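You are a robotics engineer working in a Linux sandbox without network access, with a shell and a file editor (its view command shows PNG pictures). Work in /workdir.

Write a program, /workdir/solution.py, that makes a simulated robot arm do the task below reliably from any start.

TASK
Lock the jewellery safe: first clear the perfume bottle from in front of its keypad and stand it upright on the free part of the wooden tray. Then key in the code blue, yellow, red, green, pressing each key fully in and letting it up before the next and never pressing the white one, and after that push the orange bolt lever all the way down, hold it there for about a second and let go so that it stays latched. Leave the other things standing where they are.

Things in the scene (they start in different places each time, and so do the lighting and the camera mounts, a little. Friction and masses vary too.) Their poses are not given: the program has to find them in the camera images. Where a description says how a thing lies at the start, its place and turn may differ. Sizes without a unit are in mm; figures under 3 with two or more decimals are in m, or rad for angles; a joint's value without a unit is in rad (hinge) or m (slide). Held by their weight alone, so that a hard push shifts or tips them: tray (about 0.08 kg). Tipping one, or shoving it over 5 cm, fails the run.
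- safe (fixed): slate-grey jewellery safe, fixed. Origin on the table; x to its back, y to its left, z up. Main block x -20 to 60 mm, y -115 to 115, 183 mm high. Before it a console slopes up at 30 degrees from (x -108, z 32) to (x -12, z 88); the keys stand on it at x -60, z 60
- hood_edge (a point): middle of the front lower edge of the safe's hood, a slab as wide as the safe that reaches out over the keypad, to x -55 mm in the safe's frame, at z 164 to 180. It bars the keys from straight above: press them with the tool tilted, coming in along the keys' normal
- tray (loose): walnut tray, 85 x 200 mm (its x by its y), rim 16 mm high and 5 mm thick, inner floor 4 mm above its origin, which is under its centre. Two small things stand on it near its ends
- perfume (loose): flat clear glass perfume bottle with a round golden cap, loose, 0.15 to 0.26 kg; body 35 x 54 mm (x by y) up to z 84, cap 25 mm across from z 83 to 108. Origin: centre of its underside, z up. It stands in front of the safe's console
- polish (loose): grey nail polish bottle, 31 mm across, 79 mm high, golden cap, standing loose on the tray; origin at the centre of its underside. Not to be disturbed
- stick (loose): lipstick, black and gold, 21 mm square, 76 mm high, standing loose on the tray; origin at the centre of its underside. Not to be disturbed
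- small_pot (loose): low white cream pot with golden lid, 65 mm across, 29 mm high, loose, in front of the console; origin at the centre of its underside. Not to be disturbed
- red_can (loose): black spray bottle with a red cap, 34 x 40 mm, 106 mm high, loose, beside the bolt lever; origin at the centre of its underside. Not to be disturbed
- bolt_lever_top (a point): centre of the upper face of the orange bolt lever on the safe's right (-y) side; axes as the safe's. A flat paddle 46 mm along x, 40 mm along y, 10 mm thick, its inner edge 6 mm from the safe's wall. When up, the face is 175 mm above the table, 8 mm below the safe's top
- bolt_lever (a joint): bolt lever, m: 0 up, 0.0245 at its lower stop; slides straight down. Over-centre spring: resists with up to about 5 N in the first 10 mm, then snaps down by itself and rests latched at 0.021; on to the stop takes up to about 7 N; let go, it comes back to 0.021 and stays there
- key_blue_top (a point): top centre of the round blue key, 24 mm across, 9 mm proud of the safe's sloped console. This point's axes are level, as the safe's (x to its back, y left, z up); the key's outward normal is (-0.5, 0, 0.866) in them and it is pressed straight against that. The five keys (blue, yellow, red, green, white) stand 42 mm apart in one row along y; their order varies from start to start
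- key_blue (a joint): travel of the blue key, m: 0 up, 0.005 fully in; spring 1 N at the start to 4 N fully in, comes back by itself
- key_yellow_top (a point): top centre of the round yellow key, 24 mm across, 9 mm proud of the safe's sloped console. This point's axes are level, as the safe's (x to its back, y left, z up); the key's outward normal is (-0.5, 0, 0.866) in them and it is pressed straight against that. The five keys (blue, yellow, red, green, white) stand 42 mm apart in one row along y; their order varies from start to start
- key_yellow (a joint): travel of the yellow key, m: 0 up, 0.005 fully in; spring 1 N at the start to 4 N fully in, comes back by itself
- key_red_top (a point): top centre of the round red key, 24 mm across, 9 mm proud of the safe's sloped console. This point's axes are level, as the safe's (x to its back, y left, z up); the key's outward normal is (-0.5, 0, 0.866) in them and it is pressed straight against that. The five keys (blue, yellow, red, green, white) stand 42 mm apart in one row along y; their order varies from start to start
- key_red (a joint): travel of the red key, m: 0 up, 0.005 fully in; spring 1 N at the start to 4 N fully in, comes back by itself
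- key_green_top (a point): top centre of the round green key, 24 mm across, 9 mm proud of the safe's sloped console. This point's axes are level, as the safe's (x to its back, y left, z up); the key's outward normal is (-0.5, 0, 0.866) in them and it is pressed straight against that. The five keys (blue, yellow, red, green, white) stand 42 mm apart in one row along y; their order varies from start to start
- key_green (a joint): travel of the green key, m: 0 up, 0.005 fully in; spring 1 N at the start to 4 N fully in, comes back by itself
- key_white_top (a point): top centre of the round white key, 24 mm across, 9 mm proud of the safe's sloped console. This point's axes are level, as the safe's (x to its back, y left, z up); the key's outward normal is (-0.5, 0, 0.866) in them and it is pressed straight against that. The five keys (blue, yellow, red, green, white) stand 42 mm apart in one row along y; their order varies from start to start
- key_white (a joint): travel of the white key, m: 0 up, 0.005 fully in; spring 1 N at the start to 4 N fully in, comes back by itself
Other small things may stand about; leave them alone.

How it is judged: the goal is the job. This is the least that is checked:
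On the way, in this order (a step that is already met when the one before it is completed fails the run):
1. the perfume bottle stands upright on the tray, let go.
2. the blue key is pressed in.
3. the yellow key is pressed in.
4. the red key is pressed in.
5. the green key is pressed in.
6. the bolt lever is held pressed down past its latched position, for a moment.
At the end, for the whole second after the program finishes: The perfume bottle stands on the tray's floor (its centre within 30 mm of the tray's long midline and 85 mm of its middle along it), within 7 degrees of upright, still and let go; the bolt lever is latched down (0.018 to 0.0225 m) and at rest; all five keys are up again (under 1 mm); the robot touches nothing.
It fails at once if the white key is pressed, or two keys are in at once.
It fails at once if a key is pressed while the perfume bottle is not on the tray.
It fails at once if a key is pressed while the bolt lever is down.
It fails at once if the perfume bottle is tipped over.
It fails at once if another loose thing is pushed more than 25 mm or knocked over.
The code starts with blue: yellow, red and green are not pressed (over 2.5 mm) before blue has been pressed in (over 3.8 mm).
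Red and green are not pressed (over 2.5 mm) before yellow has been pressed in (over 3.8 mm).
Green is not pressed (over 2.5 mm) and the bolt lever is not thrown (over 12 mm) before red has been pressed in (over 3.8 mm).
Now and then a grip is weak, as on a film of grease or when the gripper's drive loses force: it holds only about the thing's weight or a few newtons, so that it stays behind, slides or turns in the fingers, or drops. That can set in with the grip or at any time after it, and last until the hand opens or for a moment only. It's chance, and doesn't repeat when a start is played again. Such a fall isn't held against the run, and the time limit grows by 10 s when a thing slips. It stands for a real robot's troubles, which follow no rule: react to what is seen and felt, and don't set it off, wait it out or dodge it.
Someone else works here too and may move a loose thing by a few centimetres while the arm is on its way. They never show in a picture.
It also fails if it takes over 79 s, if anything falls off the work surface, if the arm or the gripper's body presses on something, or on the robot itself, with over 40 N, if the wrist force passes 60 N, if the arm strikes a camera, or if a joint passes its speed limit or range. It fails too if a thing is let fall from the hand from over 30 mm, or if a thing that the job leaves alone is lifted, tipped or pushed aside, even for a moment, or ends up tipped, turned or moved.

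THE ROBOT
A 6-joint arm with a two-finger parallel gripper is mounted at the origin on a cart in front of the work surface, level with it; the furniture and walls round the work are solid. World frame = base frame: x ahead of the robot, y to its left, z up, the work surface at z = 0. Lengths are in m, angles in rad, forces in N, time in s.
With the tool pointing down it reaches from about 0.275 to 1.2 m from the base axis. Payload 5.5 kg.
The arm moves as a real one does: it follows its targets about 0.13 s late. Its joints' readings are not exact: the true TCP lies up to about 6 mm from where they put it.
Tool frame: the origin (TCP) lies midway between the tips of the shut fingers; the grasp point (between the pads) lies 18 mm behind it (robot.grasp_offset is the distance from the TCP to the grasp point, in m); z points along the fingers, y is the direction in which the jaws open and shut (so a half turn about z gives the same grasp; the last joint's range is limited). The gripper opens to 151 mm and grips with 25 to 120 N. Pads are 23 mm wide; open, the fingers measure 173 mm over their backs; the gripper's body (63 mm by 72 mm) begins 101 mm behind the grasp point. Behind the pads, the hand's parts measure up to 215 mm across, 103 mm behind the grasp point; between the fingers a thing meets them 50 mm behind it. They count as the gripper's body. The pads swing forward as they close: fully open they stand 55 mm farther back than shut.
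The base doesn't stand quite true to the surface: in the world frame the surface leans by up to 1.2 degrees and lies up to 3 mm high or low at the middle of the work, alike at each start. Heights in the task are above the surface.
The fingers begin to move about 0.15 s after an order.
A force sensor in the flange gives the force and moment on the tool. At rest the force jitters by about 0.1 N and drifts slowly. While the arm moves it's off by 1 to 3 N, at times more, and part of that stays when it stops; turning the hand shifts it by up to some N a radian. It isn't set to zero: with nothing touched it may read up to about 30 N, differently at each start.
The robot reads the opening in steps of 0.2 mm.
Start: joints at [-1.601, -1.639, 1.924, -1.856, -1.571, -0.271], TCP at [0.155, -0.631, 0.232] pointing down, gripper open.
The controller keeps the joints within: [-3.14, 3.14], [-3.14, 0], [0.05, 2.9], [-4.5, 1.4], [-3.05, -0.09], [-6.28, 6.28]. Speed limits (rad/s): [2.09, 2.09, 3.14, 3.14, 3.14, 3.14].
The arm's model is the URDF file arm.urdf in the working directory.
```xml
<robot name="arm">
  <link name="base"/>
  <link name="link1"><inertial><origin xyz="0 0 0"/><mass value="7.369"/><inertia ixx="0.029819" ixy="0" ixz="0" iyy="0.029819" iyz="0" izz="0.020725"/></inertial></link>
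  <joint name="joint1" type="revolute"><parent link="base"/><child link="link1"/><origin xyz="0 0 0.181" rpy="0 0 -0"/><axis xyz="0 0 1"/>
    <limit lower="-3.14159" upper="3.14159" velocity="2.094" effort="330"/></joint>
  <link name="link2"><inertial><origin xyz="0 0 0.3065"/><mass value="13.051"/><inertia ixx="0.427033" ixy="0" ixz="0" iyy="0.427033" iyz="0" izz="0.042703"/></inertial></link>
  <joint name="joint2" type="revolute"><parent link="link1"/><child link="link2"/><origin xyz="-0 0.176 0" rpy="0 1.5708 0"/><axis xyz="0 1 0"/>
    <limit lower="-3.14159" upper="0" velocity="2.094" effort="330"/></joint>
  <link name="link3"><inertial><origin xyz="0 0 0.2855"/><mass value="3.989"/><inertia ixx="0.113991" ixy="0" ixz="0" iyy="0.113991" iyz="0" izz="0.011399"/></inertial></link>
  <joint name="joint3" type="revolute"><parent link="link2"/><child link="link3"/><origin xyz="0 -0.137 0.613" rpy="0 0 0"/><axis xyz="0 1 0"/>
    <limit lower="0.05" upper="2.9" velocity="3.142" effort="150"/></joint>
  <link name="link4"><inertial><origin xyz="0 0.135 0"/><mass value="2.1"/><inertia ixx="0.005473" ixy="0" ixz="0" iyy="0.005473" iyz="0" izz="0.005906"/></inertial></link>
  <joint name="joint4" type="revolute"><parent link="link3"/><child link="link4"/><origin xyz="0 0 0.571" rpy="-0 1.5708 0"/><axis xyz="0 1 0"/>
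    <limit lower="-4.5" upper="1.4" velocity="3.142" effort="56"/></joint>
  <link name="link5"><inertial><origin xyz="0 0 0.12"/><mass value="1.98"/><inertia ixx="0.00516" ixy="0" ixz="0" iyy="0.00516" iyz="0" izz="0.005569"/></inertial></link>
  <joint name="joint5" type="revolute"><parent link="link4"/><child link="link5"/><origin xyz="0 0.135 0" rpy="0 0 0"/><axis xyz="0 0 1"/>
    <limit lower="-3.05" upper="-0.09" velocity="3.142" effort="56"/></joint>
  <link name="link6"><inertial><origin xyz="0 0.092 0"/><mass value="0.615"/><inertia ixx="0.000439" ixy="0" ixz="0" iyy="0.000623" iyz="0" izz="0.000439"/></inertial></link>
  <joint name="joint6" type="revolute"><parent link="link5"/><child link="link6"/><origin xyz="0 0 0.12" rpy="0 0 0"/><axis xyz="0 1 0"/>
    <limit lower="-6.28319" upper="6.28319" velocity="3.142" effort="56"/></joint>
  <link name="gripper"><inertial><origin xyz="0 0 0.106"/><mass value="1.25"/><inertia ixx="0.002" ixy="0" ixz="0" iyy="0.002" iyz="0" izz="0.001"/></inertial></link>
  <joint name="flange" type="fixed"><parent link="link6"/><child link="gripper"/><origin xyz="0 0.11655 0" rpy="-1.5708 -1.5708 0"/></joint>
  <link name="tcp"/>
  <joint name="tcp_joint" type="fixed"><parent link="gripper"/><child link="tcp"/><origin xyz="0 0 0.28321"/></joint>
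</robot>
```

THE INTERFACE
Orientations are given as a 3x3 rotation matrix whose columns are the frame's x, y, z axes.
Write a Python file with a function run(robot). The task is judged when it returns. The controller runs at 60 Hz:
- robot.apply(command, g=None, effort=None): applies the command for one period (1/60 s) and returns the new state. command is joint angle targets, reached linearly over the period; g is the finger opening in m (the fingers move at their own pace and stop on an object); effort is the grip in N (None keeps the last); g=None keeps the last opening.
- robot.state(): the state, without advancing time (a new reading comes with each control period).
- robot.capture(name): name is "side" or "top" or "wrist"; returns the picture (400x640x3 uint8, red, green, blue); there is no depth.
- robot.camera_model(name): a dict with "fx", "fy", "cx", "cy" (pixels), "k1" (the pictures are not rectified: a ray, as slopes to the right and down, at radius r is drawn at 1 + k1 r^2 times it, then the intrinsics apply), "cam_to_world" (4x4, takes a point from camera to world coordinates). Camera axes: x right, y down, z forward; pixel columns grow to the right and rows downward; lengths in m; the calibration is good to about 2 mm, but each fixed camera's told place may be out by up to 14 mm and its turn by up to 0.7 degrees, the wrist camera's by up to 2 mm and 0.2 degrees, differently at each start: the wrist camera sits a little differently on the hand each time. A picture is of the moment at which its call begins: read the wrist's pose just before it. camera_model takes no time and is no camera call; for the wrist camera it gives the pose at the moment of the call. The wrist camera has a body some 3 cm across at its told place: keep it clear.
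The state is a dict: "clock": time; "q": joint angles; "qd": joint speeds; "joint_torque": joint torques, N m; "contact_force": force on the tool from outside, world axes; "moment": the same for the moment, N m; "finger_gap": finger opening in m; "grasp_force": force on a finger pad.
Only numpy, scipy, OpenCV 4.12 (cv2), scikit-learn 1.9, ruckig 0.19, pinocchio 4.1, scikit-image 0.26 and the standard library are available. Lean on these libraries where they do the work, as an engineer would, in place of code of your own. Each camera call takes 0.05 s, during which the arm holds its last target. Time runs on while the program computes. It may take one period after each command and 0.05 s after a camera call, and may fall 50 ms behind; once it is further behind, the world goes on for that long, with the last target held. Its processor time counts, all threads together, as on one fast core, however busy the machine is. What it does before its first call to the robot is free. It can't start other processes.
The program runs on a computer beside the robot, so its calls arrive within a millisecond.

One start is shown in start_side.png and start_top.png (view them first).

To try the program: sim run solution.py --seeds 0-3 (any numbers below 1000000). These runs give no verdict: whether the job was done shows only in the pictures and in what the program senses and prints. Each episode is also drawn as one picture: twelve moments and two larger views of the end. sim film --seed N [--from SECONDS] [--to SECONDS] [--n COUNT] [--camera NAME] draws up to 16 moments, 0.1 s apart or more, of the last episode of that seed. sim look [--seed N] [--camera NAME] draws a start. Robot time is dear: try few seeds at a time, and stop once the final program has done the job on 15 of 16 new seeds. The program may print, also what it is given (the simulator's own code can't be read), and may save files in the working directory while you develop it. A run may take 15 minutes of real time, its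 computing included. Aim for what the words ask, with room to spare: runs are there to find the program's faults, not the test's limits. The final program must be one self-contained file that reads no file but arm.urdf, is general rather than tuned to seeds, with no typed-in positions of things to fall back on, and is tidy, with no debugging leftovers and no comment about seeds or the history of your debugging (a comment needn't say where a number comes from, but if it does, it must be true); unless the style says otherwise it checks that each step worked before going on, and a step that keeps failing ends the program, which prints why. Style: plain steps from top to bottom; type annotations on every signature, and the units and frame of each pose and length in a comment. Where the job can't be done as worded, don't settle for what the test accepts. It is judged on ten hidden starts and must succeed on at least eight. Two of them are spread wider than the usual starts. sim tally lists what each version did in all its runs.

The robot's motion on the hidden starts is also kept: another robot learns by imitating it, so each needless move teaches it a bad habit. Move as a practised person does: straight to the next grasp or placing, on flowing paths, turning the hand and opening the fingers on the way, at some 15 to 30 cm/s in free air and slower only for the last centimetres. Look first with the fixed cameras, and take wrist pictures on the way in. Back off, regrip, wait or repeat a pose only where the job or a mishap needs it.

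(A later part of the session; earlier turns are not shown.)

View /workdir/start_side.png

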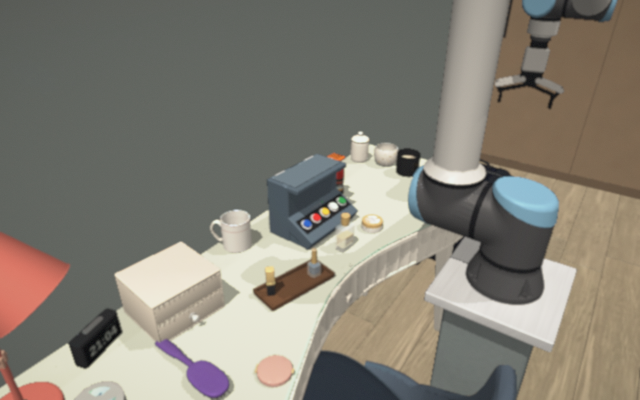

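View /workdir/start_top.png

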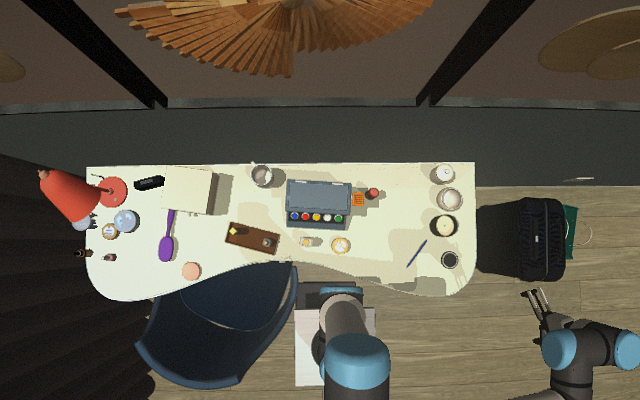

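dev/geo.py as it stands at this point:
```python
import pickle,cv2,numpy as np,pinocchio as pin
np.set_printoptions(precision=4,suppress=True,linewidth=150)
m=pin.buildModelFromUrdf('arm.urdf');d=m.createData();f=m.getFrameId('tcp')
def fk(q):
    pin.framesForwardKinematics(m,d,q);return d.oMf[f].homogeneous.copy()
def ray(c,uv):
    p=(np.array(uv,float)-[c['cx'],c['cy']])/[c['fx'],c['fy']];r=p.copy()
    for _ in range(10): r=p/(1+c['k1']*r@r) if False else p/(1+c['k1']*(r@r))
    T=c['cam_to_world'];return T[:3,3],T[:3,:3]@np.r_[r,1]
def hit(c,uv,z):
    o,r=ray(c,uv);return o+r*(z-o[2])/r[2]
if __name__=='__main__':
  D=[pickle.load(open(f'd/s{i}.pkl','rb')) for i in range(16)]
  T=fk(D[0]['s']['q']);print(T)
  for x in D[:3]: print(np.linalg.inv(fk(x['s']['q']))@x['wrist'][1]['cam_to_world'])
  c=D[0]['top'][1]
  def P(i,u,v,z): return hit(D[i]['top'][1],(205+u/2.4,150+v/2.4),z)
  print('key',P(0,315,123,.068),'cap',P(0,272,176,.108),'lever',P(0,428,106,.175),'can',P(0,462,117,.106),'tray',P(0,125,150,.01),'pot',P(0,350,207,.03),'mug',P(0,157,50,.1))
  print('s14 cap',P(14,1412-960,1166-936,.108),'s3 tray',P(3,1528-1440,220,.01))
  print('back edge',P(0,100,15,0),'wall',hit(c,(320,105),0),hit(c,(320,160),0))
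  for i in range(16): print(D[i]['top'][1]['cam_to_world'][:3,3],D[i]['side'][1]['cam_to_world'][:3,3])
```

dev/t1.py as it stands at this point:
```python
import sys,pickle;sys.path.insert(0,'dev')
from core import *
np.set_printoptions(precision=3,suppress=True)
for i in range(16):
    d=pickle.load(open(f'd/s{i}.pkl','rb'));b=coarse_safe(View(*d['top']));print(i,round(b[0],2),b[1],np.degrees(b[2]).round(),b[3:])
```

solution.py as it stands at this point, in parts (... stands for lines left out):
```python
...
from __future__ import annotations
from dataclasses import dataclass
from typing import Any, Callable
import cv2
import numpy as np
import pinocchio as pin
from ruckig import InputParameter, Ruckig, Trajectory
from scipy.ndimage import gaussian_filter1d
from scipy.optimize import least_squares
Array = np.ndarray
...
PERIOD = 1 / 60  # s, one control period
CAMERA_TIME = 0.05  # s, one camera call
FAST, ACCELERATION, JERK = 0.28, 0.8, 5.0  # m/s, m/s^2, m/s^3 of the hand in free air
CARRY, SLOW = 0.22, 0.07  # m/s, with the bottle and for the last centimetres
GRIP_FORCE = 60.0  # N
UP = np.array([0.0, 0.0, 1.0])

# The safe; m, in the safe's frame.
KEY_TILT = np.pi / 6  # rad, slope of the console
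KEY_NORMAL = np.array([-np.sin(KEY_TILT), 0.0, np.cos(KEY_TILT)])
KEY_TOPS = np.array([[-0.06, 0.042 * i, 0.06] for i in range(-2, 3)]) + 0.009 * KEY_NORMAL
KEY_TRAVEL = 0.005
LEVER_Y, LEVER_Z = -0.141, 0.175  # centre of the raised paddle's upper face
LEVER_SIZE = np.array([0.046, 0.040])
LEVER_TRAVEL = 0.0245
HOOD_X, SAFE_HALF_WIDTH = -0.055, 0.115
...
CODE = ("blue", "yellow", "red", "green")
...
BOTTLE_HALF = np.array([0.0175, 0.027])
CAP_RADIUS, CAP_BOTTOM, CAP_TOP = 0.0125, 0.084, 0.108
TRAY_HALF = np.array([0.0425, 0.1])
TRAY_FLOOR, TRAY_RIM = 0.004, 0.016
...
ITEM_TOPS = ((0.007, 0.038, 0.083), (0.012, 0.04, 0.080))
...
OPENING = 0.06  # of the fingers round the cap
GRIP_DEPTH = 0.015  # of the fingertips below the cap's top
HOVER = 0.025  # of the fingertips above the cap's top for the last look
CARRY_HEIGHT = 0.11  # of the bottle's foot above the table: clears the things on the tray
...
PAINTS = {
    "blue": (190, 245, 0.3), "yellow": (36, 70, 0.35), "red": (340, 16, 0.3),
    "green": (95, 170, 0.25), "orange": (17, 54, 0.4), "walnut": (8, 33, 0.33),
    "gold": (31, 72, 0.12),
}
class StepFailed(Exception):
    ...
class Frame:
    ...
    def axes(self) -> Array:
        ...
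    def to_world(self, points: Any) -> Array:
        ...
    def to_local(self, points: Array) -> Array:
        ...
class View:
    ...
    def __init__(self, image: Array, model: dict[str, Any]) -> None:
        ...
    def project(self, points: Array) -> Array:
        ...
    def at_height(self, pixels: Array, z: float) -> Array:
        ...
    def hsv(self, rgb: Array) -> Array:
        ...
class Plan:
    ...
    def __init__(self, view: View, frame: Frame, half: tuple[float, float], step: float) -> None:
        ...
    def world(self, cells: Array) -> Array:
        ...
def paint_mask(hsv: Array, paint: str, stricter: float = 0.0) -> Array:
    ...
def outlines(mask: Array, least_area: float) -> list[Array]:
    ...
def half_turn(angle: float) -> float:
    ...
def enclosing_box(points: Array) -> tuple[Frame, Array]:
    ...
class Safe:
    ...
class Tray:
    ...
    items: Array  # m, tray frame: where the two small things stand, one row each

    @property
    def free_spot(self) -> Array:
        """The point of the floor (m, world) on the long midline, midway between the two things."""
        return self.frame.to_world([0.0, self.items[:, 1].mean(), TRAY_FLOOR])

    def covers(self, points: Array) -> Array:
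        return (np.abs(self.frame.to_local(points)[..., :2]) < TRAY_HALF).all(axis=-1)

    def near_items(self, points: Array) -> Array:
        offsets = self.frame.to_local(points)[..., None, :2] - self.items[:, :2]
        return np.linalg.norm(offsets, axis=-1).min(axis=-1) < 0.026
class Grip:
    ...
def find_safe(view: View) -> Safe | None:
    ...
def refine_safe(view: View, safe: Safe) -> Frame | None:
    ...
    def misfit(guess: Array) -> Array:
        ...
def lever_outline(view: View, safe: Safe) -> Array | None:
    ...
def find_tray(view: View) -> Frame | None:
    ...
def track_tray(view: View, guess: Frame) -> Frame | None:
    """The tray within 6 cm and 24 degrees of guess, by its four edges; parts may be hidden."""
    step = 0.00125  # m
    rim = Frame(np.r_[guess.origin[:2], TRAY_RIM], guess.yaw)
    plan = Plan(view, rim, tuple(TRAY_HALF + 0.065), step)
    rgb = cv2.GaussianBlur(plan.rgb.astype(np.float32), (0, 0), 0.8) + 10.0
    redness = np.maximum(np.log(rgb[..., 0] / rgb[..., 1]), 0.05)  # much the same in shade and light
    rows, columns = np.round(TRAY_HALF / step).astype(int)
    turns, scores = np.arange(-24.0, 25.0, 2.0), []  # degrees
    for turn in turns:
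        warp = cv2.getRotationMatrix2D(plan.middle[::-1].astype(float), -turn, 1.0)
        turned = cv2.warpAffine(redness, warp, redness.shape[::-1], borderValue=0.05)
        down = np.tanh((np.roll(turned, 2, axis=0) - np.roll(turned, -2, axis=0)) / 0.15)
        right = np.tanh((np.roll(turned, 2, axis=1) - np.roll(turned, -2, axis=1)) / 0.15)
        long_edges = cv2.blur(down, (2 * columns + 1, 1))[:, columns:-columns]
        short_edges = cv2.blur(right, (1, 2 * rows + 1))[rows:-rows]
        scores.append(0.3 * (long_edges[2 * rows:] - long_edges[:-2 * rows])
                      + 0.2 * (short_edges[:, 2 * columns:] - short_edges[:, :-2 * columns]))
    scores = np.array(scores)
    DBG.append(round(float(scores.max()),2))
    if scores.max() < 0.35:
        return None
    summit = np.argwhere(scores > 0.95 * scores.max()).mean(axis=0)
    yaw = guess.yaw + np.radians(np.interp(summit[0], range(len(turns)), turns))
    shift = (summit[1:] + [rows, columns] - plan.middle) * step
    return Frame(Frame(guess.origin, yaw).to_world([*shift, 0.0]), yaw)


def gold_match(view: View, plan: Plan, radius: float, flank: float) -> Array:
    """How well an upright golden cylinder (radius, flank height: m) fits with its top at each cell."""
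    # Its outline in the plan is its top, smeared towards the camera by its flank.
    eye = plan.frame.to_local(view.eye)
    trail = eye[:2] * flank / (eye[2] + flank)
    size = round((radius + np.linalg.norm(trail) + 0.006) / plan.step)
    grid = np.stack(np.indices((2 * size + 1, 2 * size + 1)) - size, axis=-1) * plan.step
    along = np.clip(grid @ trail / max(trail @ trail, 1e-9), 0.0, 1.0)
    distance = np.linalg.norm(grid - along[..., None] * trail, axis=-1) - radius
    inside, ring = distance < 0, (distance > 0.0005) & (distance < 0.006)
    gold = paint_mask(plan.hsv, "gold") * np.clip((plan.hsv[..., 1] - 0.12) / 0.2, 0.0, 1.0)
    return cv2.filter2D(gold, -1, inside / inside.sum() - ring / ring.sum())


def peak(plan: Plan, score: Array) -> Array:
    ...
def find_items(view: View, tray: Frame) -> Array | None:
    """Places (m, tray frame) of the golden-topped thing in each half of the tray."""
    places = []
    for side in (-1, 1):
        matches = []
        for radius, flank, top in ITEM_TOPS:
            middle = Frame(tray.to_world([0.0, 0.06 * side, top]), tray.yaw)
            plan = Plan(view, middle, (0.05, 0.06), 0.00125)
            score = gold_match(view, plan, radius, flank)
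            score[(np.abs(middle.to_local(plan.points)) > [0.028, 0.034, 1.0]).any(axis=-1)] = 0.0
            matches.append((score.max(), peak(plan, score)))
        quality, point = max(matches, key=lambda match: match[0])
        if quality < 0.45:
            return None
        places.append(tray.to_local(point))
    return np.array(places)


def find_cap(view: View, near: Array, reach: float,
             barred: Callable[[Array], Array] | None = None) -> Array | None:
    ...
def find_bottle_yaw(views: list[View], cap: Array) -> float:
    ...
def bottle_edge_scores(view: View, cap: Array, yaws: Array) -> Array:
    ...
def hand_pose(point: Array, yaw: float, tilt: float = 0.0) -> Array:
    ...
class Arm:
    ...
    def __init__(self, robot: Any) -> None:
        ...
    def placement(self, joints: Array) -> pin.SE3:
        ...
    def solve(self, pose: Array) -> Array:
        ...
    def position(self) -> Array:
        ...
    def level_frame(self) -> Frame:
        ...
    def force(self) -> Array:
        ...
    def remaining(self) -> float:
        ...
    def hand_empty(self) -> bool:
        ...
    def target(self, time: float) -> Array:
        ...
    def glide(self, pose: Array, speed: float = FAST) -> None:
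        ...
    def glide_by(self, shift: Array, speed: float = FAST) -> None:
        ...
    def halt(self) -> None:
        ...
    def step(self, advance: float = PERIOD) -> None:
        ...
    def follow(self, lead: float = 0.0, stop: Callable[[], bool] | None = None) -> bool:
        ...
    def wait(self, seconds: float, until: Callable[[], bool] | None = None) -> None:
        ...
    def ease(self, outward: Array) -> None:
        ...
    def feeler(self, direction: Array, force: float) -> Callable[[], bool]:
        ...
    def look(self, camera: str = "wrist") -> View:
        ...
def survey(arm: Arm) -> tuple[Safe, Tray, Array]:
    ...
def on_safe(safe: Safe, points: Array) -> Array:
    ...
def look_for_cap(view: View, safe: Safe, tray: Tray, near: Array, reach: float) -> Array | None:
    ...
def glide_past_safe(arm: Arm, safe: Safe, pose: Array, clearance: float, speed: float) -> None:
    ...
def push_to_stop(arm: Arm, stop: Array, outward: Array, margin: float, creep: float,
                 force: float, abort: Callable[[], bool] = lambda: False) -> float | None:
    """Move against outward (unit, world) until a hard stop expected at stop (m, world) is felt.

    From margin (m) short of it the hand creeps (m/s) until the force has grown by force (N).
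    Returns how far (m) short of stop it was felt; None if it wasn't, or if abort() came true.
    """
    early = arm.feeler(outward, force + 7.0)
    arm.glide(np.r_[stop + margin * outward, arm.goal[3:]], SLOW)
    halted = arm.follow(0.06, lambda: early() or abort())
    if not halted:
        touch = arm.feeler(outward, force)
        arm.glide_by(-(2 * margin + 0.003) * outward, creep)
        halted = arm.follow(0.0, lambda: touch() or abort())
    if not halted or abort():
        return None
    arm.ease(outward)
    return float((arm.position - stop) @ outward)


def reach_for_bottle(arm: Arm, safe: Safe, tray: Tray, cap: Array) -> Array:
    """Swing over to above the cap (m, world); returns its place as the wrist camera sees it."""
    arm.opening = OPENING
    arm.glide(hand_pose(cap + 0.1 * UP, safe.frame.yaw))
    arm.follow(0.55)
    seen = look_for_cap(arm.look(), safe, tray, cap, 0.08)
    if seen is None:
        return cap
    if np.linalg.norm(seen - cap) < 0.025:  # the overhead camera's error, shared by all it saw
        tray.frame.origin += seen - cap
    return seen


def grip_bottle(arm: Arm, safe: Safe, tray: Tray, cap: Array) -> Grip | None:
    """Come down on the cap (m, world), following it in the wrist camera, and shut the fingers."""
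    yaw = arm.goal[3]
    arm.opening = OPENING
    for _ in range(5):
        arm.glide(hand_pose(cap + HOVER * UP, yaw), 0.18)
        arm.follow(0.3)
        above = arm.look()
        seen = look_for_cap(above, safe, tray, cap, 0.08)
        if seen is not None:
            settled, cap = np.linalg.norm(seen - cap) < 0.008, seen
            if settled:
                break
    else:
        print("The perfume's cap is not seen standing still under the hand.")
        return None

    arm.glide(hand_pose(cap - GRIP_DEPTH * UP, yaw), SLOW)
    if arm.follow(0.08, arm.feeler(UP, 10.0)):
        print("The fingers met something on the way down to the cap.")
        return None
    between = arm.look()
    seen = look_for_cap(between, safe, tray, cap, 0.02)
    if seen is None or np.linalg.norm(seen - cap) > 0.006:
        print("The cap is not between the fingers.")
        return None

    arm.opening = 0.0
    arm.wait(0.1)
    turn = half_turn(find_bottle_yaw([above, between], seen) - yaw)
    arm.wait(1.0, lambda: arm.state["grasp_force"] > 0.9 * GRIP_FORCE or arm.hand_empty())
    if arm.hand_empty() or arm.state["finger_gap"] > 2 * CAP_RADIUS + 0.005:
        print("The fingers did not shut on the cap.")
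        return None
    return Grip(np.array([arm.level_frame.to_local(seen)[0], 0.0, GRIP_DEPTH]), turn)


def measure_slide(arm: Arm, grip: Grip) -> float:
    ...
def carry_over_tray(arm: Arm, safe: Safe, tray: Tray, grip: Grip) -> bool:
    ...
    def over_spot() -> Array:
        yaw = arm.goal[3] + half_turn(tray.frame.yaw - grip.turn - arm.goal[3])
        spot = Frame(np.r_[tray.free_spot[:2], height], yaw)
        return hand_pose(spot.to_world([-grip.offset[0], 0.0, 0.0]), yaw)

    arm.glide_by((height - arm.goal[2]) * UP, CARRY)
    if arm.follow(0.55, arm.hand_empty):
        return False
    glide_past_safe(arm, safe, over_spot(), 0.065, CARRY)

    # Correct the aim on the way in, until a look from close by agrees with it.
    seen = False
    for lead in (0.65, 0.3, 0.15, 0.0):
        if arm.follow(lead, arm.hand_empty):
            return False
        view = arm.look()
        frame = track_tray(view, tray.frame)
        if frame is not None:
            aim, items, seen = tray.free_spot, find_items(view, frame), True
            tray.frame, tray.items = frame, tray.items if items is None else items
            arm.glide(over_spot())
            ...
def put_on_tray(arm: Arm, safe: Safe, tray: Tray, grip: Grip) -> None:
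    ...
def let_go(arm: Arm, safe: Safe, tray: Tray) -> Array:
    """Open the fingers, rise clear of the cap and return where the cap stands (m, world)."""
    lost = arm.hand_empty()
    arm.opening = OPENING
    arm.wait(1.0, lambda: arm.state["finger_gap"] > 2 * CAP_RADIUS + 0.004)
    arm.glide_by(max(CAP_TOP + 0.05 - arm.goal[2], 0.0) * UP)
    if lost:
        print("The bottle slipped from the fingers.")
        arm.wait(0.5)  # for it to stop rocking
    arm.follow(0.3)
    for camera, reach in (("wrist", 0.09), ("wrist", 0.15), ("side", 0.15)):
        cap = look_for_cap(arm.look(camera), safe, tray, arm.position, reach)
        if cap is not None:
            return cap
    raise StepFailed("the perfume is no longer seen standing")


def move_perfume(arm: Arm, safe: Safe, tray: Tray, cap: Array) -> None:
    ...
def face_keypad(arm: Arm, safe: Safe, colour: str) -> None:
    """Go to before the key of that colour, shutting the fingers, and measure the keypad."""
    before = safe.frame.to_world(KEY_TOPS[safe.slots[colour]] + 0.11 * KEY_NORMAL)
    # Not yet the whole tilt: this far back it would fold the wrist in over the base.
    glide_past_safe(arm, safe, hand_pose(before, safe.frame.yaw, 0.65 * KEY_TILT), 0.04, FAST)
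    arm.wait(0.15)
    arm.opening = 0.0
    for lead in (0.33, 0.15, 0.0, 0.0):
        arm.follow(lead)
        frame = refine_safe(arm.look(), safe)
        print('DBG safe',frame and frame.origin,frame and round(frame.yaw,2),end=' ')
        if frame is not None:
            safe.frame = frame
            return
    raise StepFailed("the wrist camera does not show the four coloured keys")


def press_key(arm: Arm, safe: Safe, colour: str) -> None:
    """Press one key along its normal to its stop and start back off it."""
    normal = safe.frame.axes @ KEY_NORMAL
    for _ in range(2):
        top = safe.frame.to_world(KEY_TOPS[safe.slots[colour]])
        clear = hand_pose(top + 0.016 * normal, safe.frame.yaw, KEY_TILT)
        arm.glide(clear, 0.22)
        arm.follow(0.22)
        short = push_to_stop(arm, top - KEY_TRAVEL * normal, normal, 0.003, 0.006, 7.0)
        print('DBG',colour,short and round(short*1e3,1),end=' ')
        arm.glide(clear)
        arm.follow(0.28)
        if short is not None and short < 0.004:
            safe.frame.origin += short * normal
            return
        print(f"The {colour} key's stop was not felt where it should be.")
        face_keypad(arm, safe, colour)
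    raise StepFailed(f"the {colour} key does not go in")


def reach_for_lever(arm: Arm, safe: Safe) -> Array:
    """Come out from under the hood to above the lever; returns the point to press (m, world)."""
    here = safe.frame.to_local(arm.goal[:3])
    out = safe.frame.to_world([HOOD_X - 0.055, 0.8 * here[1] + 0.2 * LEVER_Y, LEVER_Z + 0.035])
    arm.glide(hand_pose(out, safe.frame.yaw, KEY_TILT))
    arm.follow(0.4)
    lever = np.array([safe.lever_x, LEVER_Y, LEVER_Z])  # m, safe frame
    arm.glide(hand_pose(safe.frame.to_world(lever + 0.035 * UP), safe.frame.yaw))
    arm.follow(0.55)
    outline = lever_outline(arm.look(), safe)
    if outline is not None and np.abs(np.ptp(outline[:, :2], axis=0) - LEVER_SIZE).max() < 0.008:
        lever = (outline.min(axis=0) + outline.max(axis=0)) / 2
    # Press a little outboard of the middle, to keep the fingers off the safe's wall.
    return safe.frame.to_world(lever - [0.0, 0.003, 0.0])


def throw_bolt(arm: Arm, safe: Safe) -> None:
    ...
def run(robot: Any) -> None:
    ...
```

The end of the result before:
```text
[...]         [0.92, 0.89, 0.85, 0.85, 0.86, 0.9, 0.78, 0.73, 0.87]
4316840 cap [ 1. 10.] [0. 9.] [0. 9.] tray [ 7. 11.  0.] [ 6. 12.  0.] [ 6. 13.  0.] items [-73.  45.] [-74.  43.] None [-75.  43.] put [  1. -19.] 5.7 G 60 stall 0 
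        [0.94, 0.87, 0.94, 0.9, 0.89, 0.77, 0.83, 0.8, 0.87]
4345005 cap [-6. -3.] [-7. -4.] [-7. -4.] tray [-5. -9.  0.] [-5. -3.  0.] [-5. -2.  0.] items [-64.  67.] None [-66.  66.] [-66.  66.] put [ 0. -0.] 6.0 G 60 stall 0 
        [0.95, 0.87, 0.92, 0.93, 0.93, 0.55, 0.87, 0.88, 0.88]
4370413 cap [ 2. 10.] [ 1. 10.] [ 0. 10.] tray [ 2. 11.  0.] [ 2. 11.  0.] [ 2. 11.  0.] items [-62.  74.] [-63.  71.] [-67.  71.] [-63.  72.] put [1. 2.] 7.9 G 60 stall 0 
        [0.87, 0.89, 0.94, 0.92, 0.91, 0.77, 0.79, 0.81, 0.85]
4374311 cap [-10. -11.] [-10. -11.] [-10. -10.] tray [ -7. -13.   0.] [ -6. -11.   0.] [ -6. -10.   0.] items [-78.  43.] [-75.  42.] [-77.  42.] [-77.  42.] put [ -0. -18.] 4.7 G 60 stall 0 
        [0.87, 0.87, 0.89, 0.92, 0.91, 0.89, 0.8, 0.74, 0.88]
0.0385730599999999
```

```bash
cd /workdir; cat > dev/t6.py <<'E'
import sys,pickle,glob,time;sys.path.insert(0,'.');sys.path.insert(0,'dev')
from solution import *
np.set_printoptions(precision=1,suppress=True,linewidth=220)
V,L=pickle.load(open('d/r_3978165.pkl','rb'));W=[View(v[1],v[2]) for v in V];fr=find_tray(W[0]);rows=[]
for k in (0,6,7,8):
    t=track_tray(W[k],fr);p=Plan(W[k],Frame(t.origin+.08*UP,t.yaw),(.05,.12),.0005)
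    g=paint_mask(p.hsv,"gold")*np.clip((p.hsv[...,1]-.12)/.2,0,1)
    rows.append(np.hstack([p.rgb[:,:,::-1],np.dstack([g*255]*3).astype('u1'),np.dstack([np.clip(p.hsv[...,0]*3,0,255)]*3).astype('u1')]))
cv2.imwrite('pics/a.png',np.vstack(rows))
for dx,dy,da in [(0,0,0),(.04,.02,.3),(-.03,-.045,-.25),(0.05,0,.1)]:
    t=track_tray(W[8],Frame(fr.origin+[dx,dy,0],fr.yaw+da));print(t.origin*1e3,np.degrees(t.yaw))
for dx,dy in [(.1,0),(0,.15),(0,-.2),(-.1,0)]: print(track_tray(W[8],Frame(fr.origin+[dx,dy,0],fr.yaw)),DBG[-1])
E
python dev/t6.py
```

View /workdir/pics/a.png

```text
[391.1 397.5   0. ] 4.224605560302728
[391.3 397.5   0. ] 3.4133394142274245
[390.7 397.7   0. ] 3.900660682032148
[391.1 397.1   0. ] 3.9541835116109603
Frame(origin=array([0.4, 0.4, 0. ]), yaw=np.float64(0.0824599228853141)) 0.39
None 0.33
None 0.24
None 0.28
```

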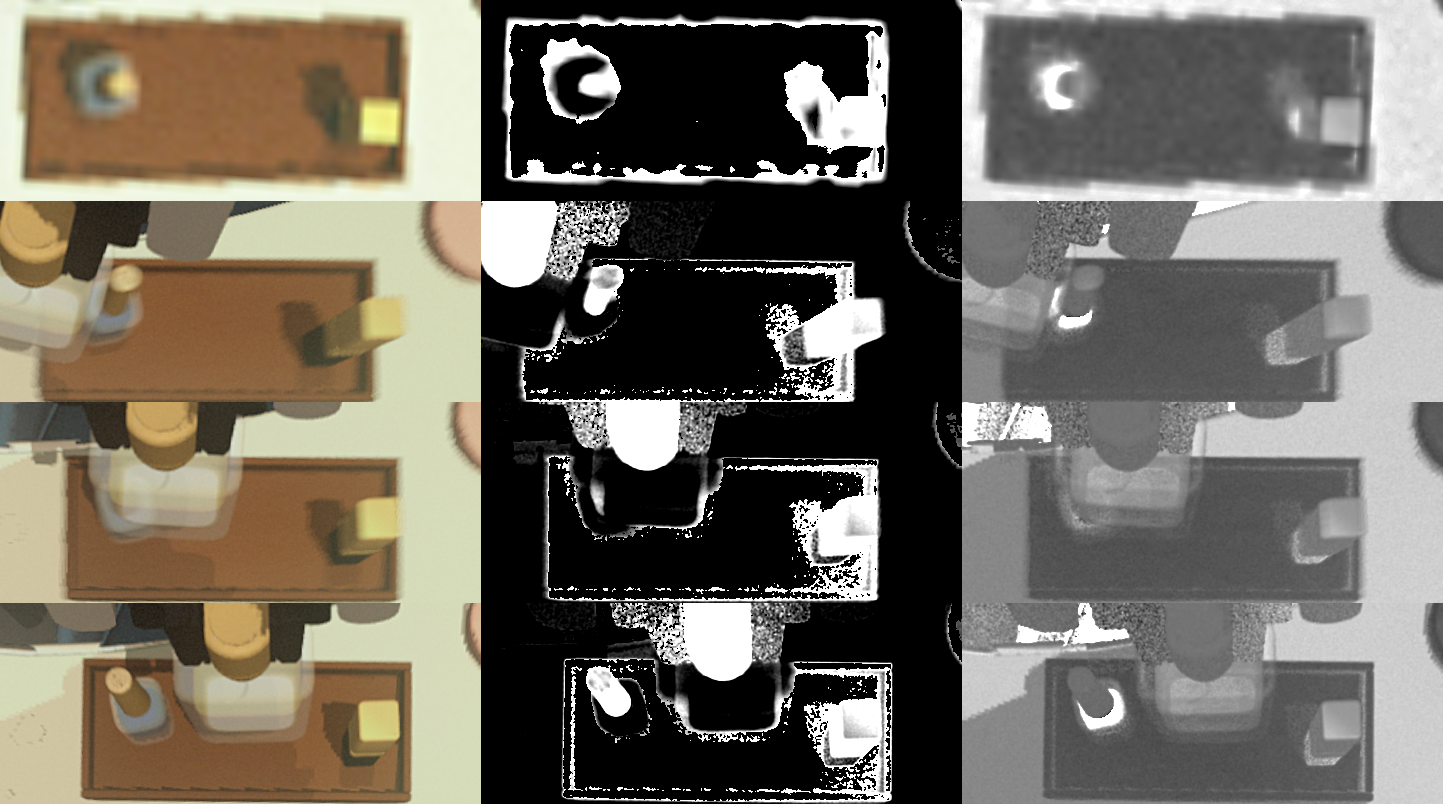

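```bash
cd /workdir; cat > dev/t7.py <<'E'
import sys,pickle,glob,time,types;sys.path.insert(0,'.');sys.path.insert(0,'dev')
import numpy as np
from geo import fk
src=open('solution.py').read()
old='np.clip((plan.hsv[..., 1] - 0.12) / 0.2, 0.0, 1.0)'
assert old in src
H,S,Vv='plan.hsv[..., 0]','plan.hsv[..., 1]','plan.hsv[..., 2]'
r=lambda x,a,b:f'np.clip(({x}-{a})/({b}-{a}),0,1)'
var={'old':old,'v':f'{old}*{r(Vv,.25,.45)}','v2':f'{old}*{r(Vv,.2,.55)}','hv':f'{old}*{r(Vv,.25,.45)}*{r(H,30,35)}','hv2':f'{old}*{r(Vv,.2,.5)}*{r(H,30,34)}','hv3':f'{old}*{r(Vv,.3,.5)}*{r(H,30,34)}'}
data=[]
for f in sorted(glob.glob('d/r_*')):
    V,L=pickle.load(open(f,'rb'));T=np.array([l[2]['clock'] for l in L]);G=np.array([l[2]['grasp_force'] for l in L]);cmd=np.array([np.nan if l[1] is None else l[1] for l in L])
    i0=np.argmax(G>54);i1=i0+np.argmax(cmd[i0:]>0);k0=max(k for k,v in enumerate(V) if v[3]<T[i0]);k1=min(k for k,v in enumerate(V) if v[3]>T[i1])
    data.append(([V[k][1:3] for k in (0,k0+1,k0+2,k1-1)],[(V[k][1:3],np.r_[fk(L[i][2]['q'])[:2,3],.11]) for k,i in((1,i0),(k0-1,i0),(k0,i0),(k1,i1))]))
res={};np.set_printoptions(precision=2,suppress=True,linewidth=200)
for n,e in var.items():
    M=types.ModuleType('m');sys.modules['m']=M;exec(src.replace(old,e).replace("        if quality <","        Q.append(quality)\n        if quality <").replace("DBG=[]","DBG=[];Q=[]"),M.__dict__);R=[];C=[]
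    for D,K in data:
        W=[M.View(*x) for x in D];fr=M.find_tray(W[0]);its=[M.find_items(w,M.track_tray(w,fr) or fr) for w in W]
        R.append([[np.nan]*2 if x is None else x[:,1]*1e3 for x in its]);c=[]
        for x,p in K: M.find_cap(M.View(*x),p,.04);c.append(M.DBG[-1])
        C.append(c)
    res[n]=np.array(R);print(n,'cap min',np.min(C,0),'Q',np.percentile(M.Q,[5,10,20,50]))
truth=np.nanmedian(np.concatenate([r[:,[0,3]] for r in res.values()],1),1)
for n,R in res.items():
    e=np.abs(R-truth[:,None]);print(n,'max',np.nanmax(e,(0,2)),'mean',np.nanmean(e,(0,2)),'none',np.isnan(e[...,0]).sum(0))
E
OMP_NUM_THREADS=1 python dev/t7.py
```

```text
old cap min [0.74 0.75 0.77 0.8 ] Q [0.45 0.59 0.73 0.82]
v cap min [0.74 0.75 0.77 0.8 ] Q [0.46 0.59 0.69 0.8 ]
v2 cap min [0.73 0.75 0.77 0.8 ] Q [0.49 0.57 0.64 0.77]
hv cap min [0.74 0.75 0.77 0.86] Q [0.52 0.58 0.69 0.8 ]
hv2 cap min [0.74 0.75 0.77 0.85] Q [0.52 0.59 0.68 0.79]
hv3 cap min [0.74 0.75 0.77 0.85] Q [0.51 0.57 0.65 0.78]
old max [ 1.87  4.58  7.34 10.08] mean [0.77 1.21 1.49 1.14] none [0 1 6 0]
v max [5.12 4.42 7.05 1.88] mean [1.5  1.2  1.71 0.93] none [0 1 5 1]
v2 max [4.53 4.42 7.05 1.88] mean [1.6  1.11 1.61 0.96] none [0 1 5 0]
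hv max [4.53 4.42 6.27 2.08] mean [1.36 1.17 1.58 0.97] none [0 1 5 0]
hv2 max [3.75 4.42 6.45 1.88] mean [1.36 1.12 1.61 0.95] none [0 1 5 0]
hv3 max [5.71 4.48 6.2  1.88] mean [1.86 1.14 1.59 0.97] none [0 1 5 0]
```

```bash
cd /workdir; cat > dev/t8.py <<'E'
import sys;sys.path.insert(0,'.')
from solution import *
class R:
    def state(s): return dict(q=np.array([-1.601,-1.639,1.924,-1.856,-1.571,-.271]),contact_force=np.zeros(3))
a=Arm(R());q0=a.joints.copy();g0=a.goal.copy()
def ik(p):
    a.joints=q0.copy()
    for t in np.linspace(0,1,25):
        g=g0+(p-g0)*t;g[4]=0;a.joints=a.solve(g)
    for t in np.linspace(0,1,8):
        g=p.copy();g[4]*=t;a.joints=a.solve(g)
    return a.joints
for x in (.48,.5,.52,.54,.57):
  out=[]
  for y,yaw in [(0,0),(.1,0),(.1,20),(.15,35),(-.1,-20),(-.15,-38),(0,-38),(0,38)]:
    F=Frame(np.array([x,y,0.]),np.radians(yaw));m=[0,0,0]
    for k in KEY_TOPS:
        for j,p in enumerate([hand_pose(F.to_world(k+.016*KEY_NORMAL),F.yaw,KEY_TILT),hand_pose(F.to_world(k+.11*KEY_NORMAL),F.yaw,.65*KEY_TILT),hand_pose(F.to_world([-.11,k[1],.21]),F.yaw,KEY_TILT)]):
            m[j]=max(m[j],ik(p)[2])
    out.append('%.2f/%.2f/%.2f'%tuple(m))
  print(x,*out)
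E
python dev/t8.py; for i in $(seq 200 229); do sim look --seed $i --camera top; done | tail -2
```

```text
0.48 2.82/2.59/2.58 2.82/2.59/3.48 2.80/2.58/2.51 2.77/2.56/2.49 2.81/2.58/2.60 2.82/2.59/2.60 2.82/2.59/2.60 2.68/2.50/2.43
0.5 2.81/2.58/2.59 2.81/2.58/2.60 2.80/2.57/2.56 2.77/2.55/2.52 2.81/2.58/2.60 2.81/2.58/2.60 2.80/2.58/2.59 2.68/2.50/2.44
0.52 2.80/2.57/2.59 2.79/2.57/2.59 2.79/2.56/2.57 2.76/2.55/2.53 2.79/2.57/2.59 2.80/2.57/2.60 2.78/2.56/2.58 2.68/2.50/2.45
0.54 2.78/2.56/2.59 2.78/2.56/2.59 2.77/2.55/2.57 2.75/2.53/2.53 2.78/2.55/2.59 2.78/2.56/2.59 2.76/2.55/2.57 2.67/2.49/2.45
0.57 2.75/2.53/2.57 2.75/2.53/2.57 2.74/2.53/2.56 2.72/2.51/2.53 2.75/2.53/2.57 2.74/2.53/2.57 2.72/2.52/2.55 2.66/2.47/2.45
picture: /workdir/pics/look_30.png
picture: /workdir/pics/look_31.png
```

```bash
cd /workdir; python - <<'E'
s=open('solution.py').read()
s=s.replace('''    gold = paint_mask(plan.hsv, "gold") * np.clip((plan.hsv[..., 1] - 0.12) / 0.2, 0.0, 1.0)
''','''    # Gold counts fully once its hue, saturation and value are well clear of walnut, table and shade.
    sureness = np.clip((plan.hsv - [30.0, 0.12, 0.2]) / [4.0, 0.2, 0.3], 0.0, 1.0)
    gold = paint_mask(plan.hsv, "gold") * sureness.prod(axis=-1)
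''')
s=s.replace("scores.max() < 0.35","scores.max() < 0.45")
s=s.replace('''            aim, items, seen = tray.free_spot, find_items(view, frame), True
            tray.frame, tray.items = frame, tray.items if items is None else items
''','''            aim, seen = tray.free_spot, True
            tray.update(frame, find_items(view, frame))
''').replace('''    def covers(self''','''    def update(self, frame: Frame, items: Array | None) -> None:
        """Take in a new sighting; a thing's places are averaged unless it has clearly been moved."""
        self.frame = frame
        if items is not None:
            moved = np.linalg.norm(items - self.items, axis=1, keepdims=True) > 0.012
            self.items = np.where(moved, items, (items + self.items) / 2)

    def covers(self''')
s=s.replace('''    # Not yet the whole tilt: this far back it would fold the wrist in over the base.
''','').replace("0.65 * KEY_TILT","STANDOFF_TILT").replace("arm.glide(hand_pose(out, safe.frame.yaw, KEY_TILT))","arm.glide(hand_pose(out, safe.frame.yaw, STANDOFF_TILT))")
s=s.replace("KEY_NORMAL = ","STANDOFF_TILT = 0.34  # rad, of the hand while well back from the keys: keeps the wrist off the base\nKEY_NORMAL = ",1)
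s=s.replace("normal, 0.003, 0.006, 7.0","normal, 0.0035, 0.0065, 7.0").replace("short < 0.004","short < 0.005").replace("2 * margin + 0.003","2 * margin + 0.005").replace("< 0.025:  # the overhead","< 0.033:  # the overhead")
s=s.replace('''        arm.follow(0.3)
        above = arm.look()''','''        arm.follow(0.3)
        above = arm.look()''').replace('''                break
    else:
        print("The perfume's cap''','''                break
        else:
            arm.wait(0.1)
    else:
        print("The perfume's cap''')
open('solution.py','w').write(s)
E
cat > dev/t9.py <<'E'
import sys,pickle,glob;sys.path.insert(0,'.')
from solution import *
np.set_printoptions(precision=0,suppress=True,linewidth=200)
D=[pickle.load(open(f'd/s{i}.pkl','rb')) for i in range(16)];m=D[10]['top'][1];ims=[]
src=[(cv2.imread(f'pics/look_{i}.png')[:,:,::-1].copy(),m) for i in range(2,32)]+[d['top'] for d in D]
for i,(im,m) in enumerate(src):
    v=View(im,m);s=find_safe(v);fr=find_tray(v);it=find_items(v,fr);t=Tray(fr,it);c=find_cap(v,s.frame.to_world([-.17,0,.108]),.14,lambda p:on_safe(s,p)|t.covers(p))
    print(200+i,s.frame.origin[:2]*1e3,round(np.degrees(s.frame.yaw)),round(s.lever_x*1e3),'tray',s.frame.to_local(fr.origin)[:2]*1e3,it[:,1]*1e3,'cap',s.frame.to_local(c)[:2]*1e3,DBG,end='');DBG.clear()
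    if i>=30:
        w=View(*D[i-30]['side']);cs=look_for_cap(w,s,t,c+[.03,.03,0],.15);print(' side',None if cs is None else (cs-c)[:2]*1e3,DBG,end='');DBG.clear()
    print()
    z=cv2.resize(im[140:290,190:430,::-1],None,fx=1.6,fy=1.6,interpolation=cv2.INTER_CUBIC)
    for P,col in [(s.frame.to_world(KEY_TOPS[s.slots[k]]),q) for k,q in zip(CODE,[(255,0,0),(0,255,255),(0,0,255),(0,255,0)])]+[(c,(255,0,255))]+[(fr.to_world(x),(255,0,0)) for x in it]+[(t.free_spot,(255,255,255))]:
        cv2.circle(z,tuple(((v.project(P)-[190,140]+.5)*1.6).astype(int)),8,col,1)
    ims.append(z)
cv2.imwrite('pics/a.png',np.vstack([np.hstack(ims[i:i+5]) for i in range(0,30,5)]))
E
python dev/t9.py
```

View /workdir/pics/a.png

```text
200 [547.   1.] -12 4 tray [-223.  327.] [-66.  52.] cap [-161.   45.] [0.95, 0.85]
201 [557. -79.] -17 4 tray [-204.  362.] [-67.  80.] cap [-166.   26.] [0.82, 0.91]
202 [613.  -7.] -12 10 tray [-205.  330.] [-75.  77.] cap [-171.  -16.] [0.96, 0.92]
203 [556. -64.] 5 7 tray [-100.  427.] [-74.  62.] cap [-154.   -7.] [0.95, 0.86]
204 [601. -46.] -20 7 tray [-320.  277.] [-71.  64.] cap [-169.    3.] [0.95, 0.9]
Traceback (most recent call last):
  File "/workdir/dev/t9.py", line 8, in <module>
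    print(200+i,s.frame.origin[:2]*1e3,round(np.degrees(s.frame.yaw)),round(s.lever_x*1e3),'tray',s.frame.to_local(fr.origin)[:2]*1e3,it[:,1]*1e3,'cap',s.frame.to_local(c)[:2]*1e3,DBG,end='');DBG.clear()
                                                                                                                                      ~~^^^^^
TypeError: 'NoneType' object is not subscriptable
```

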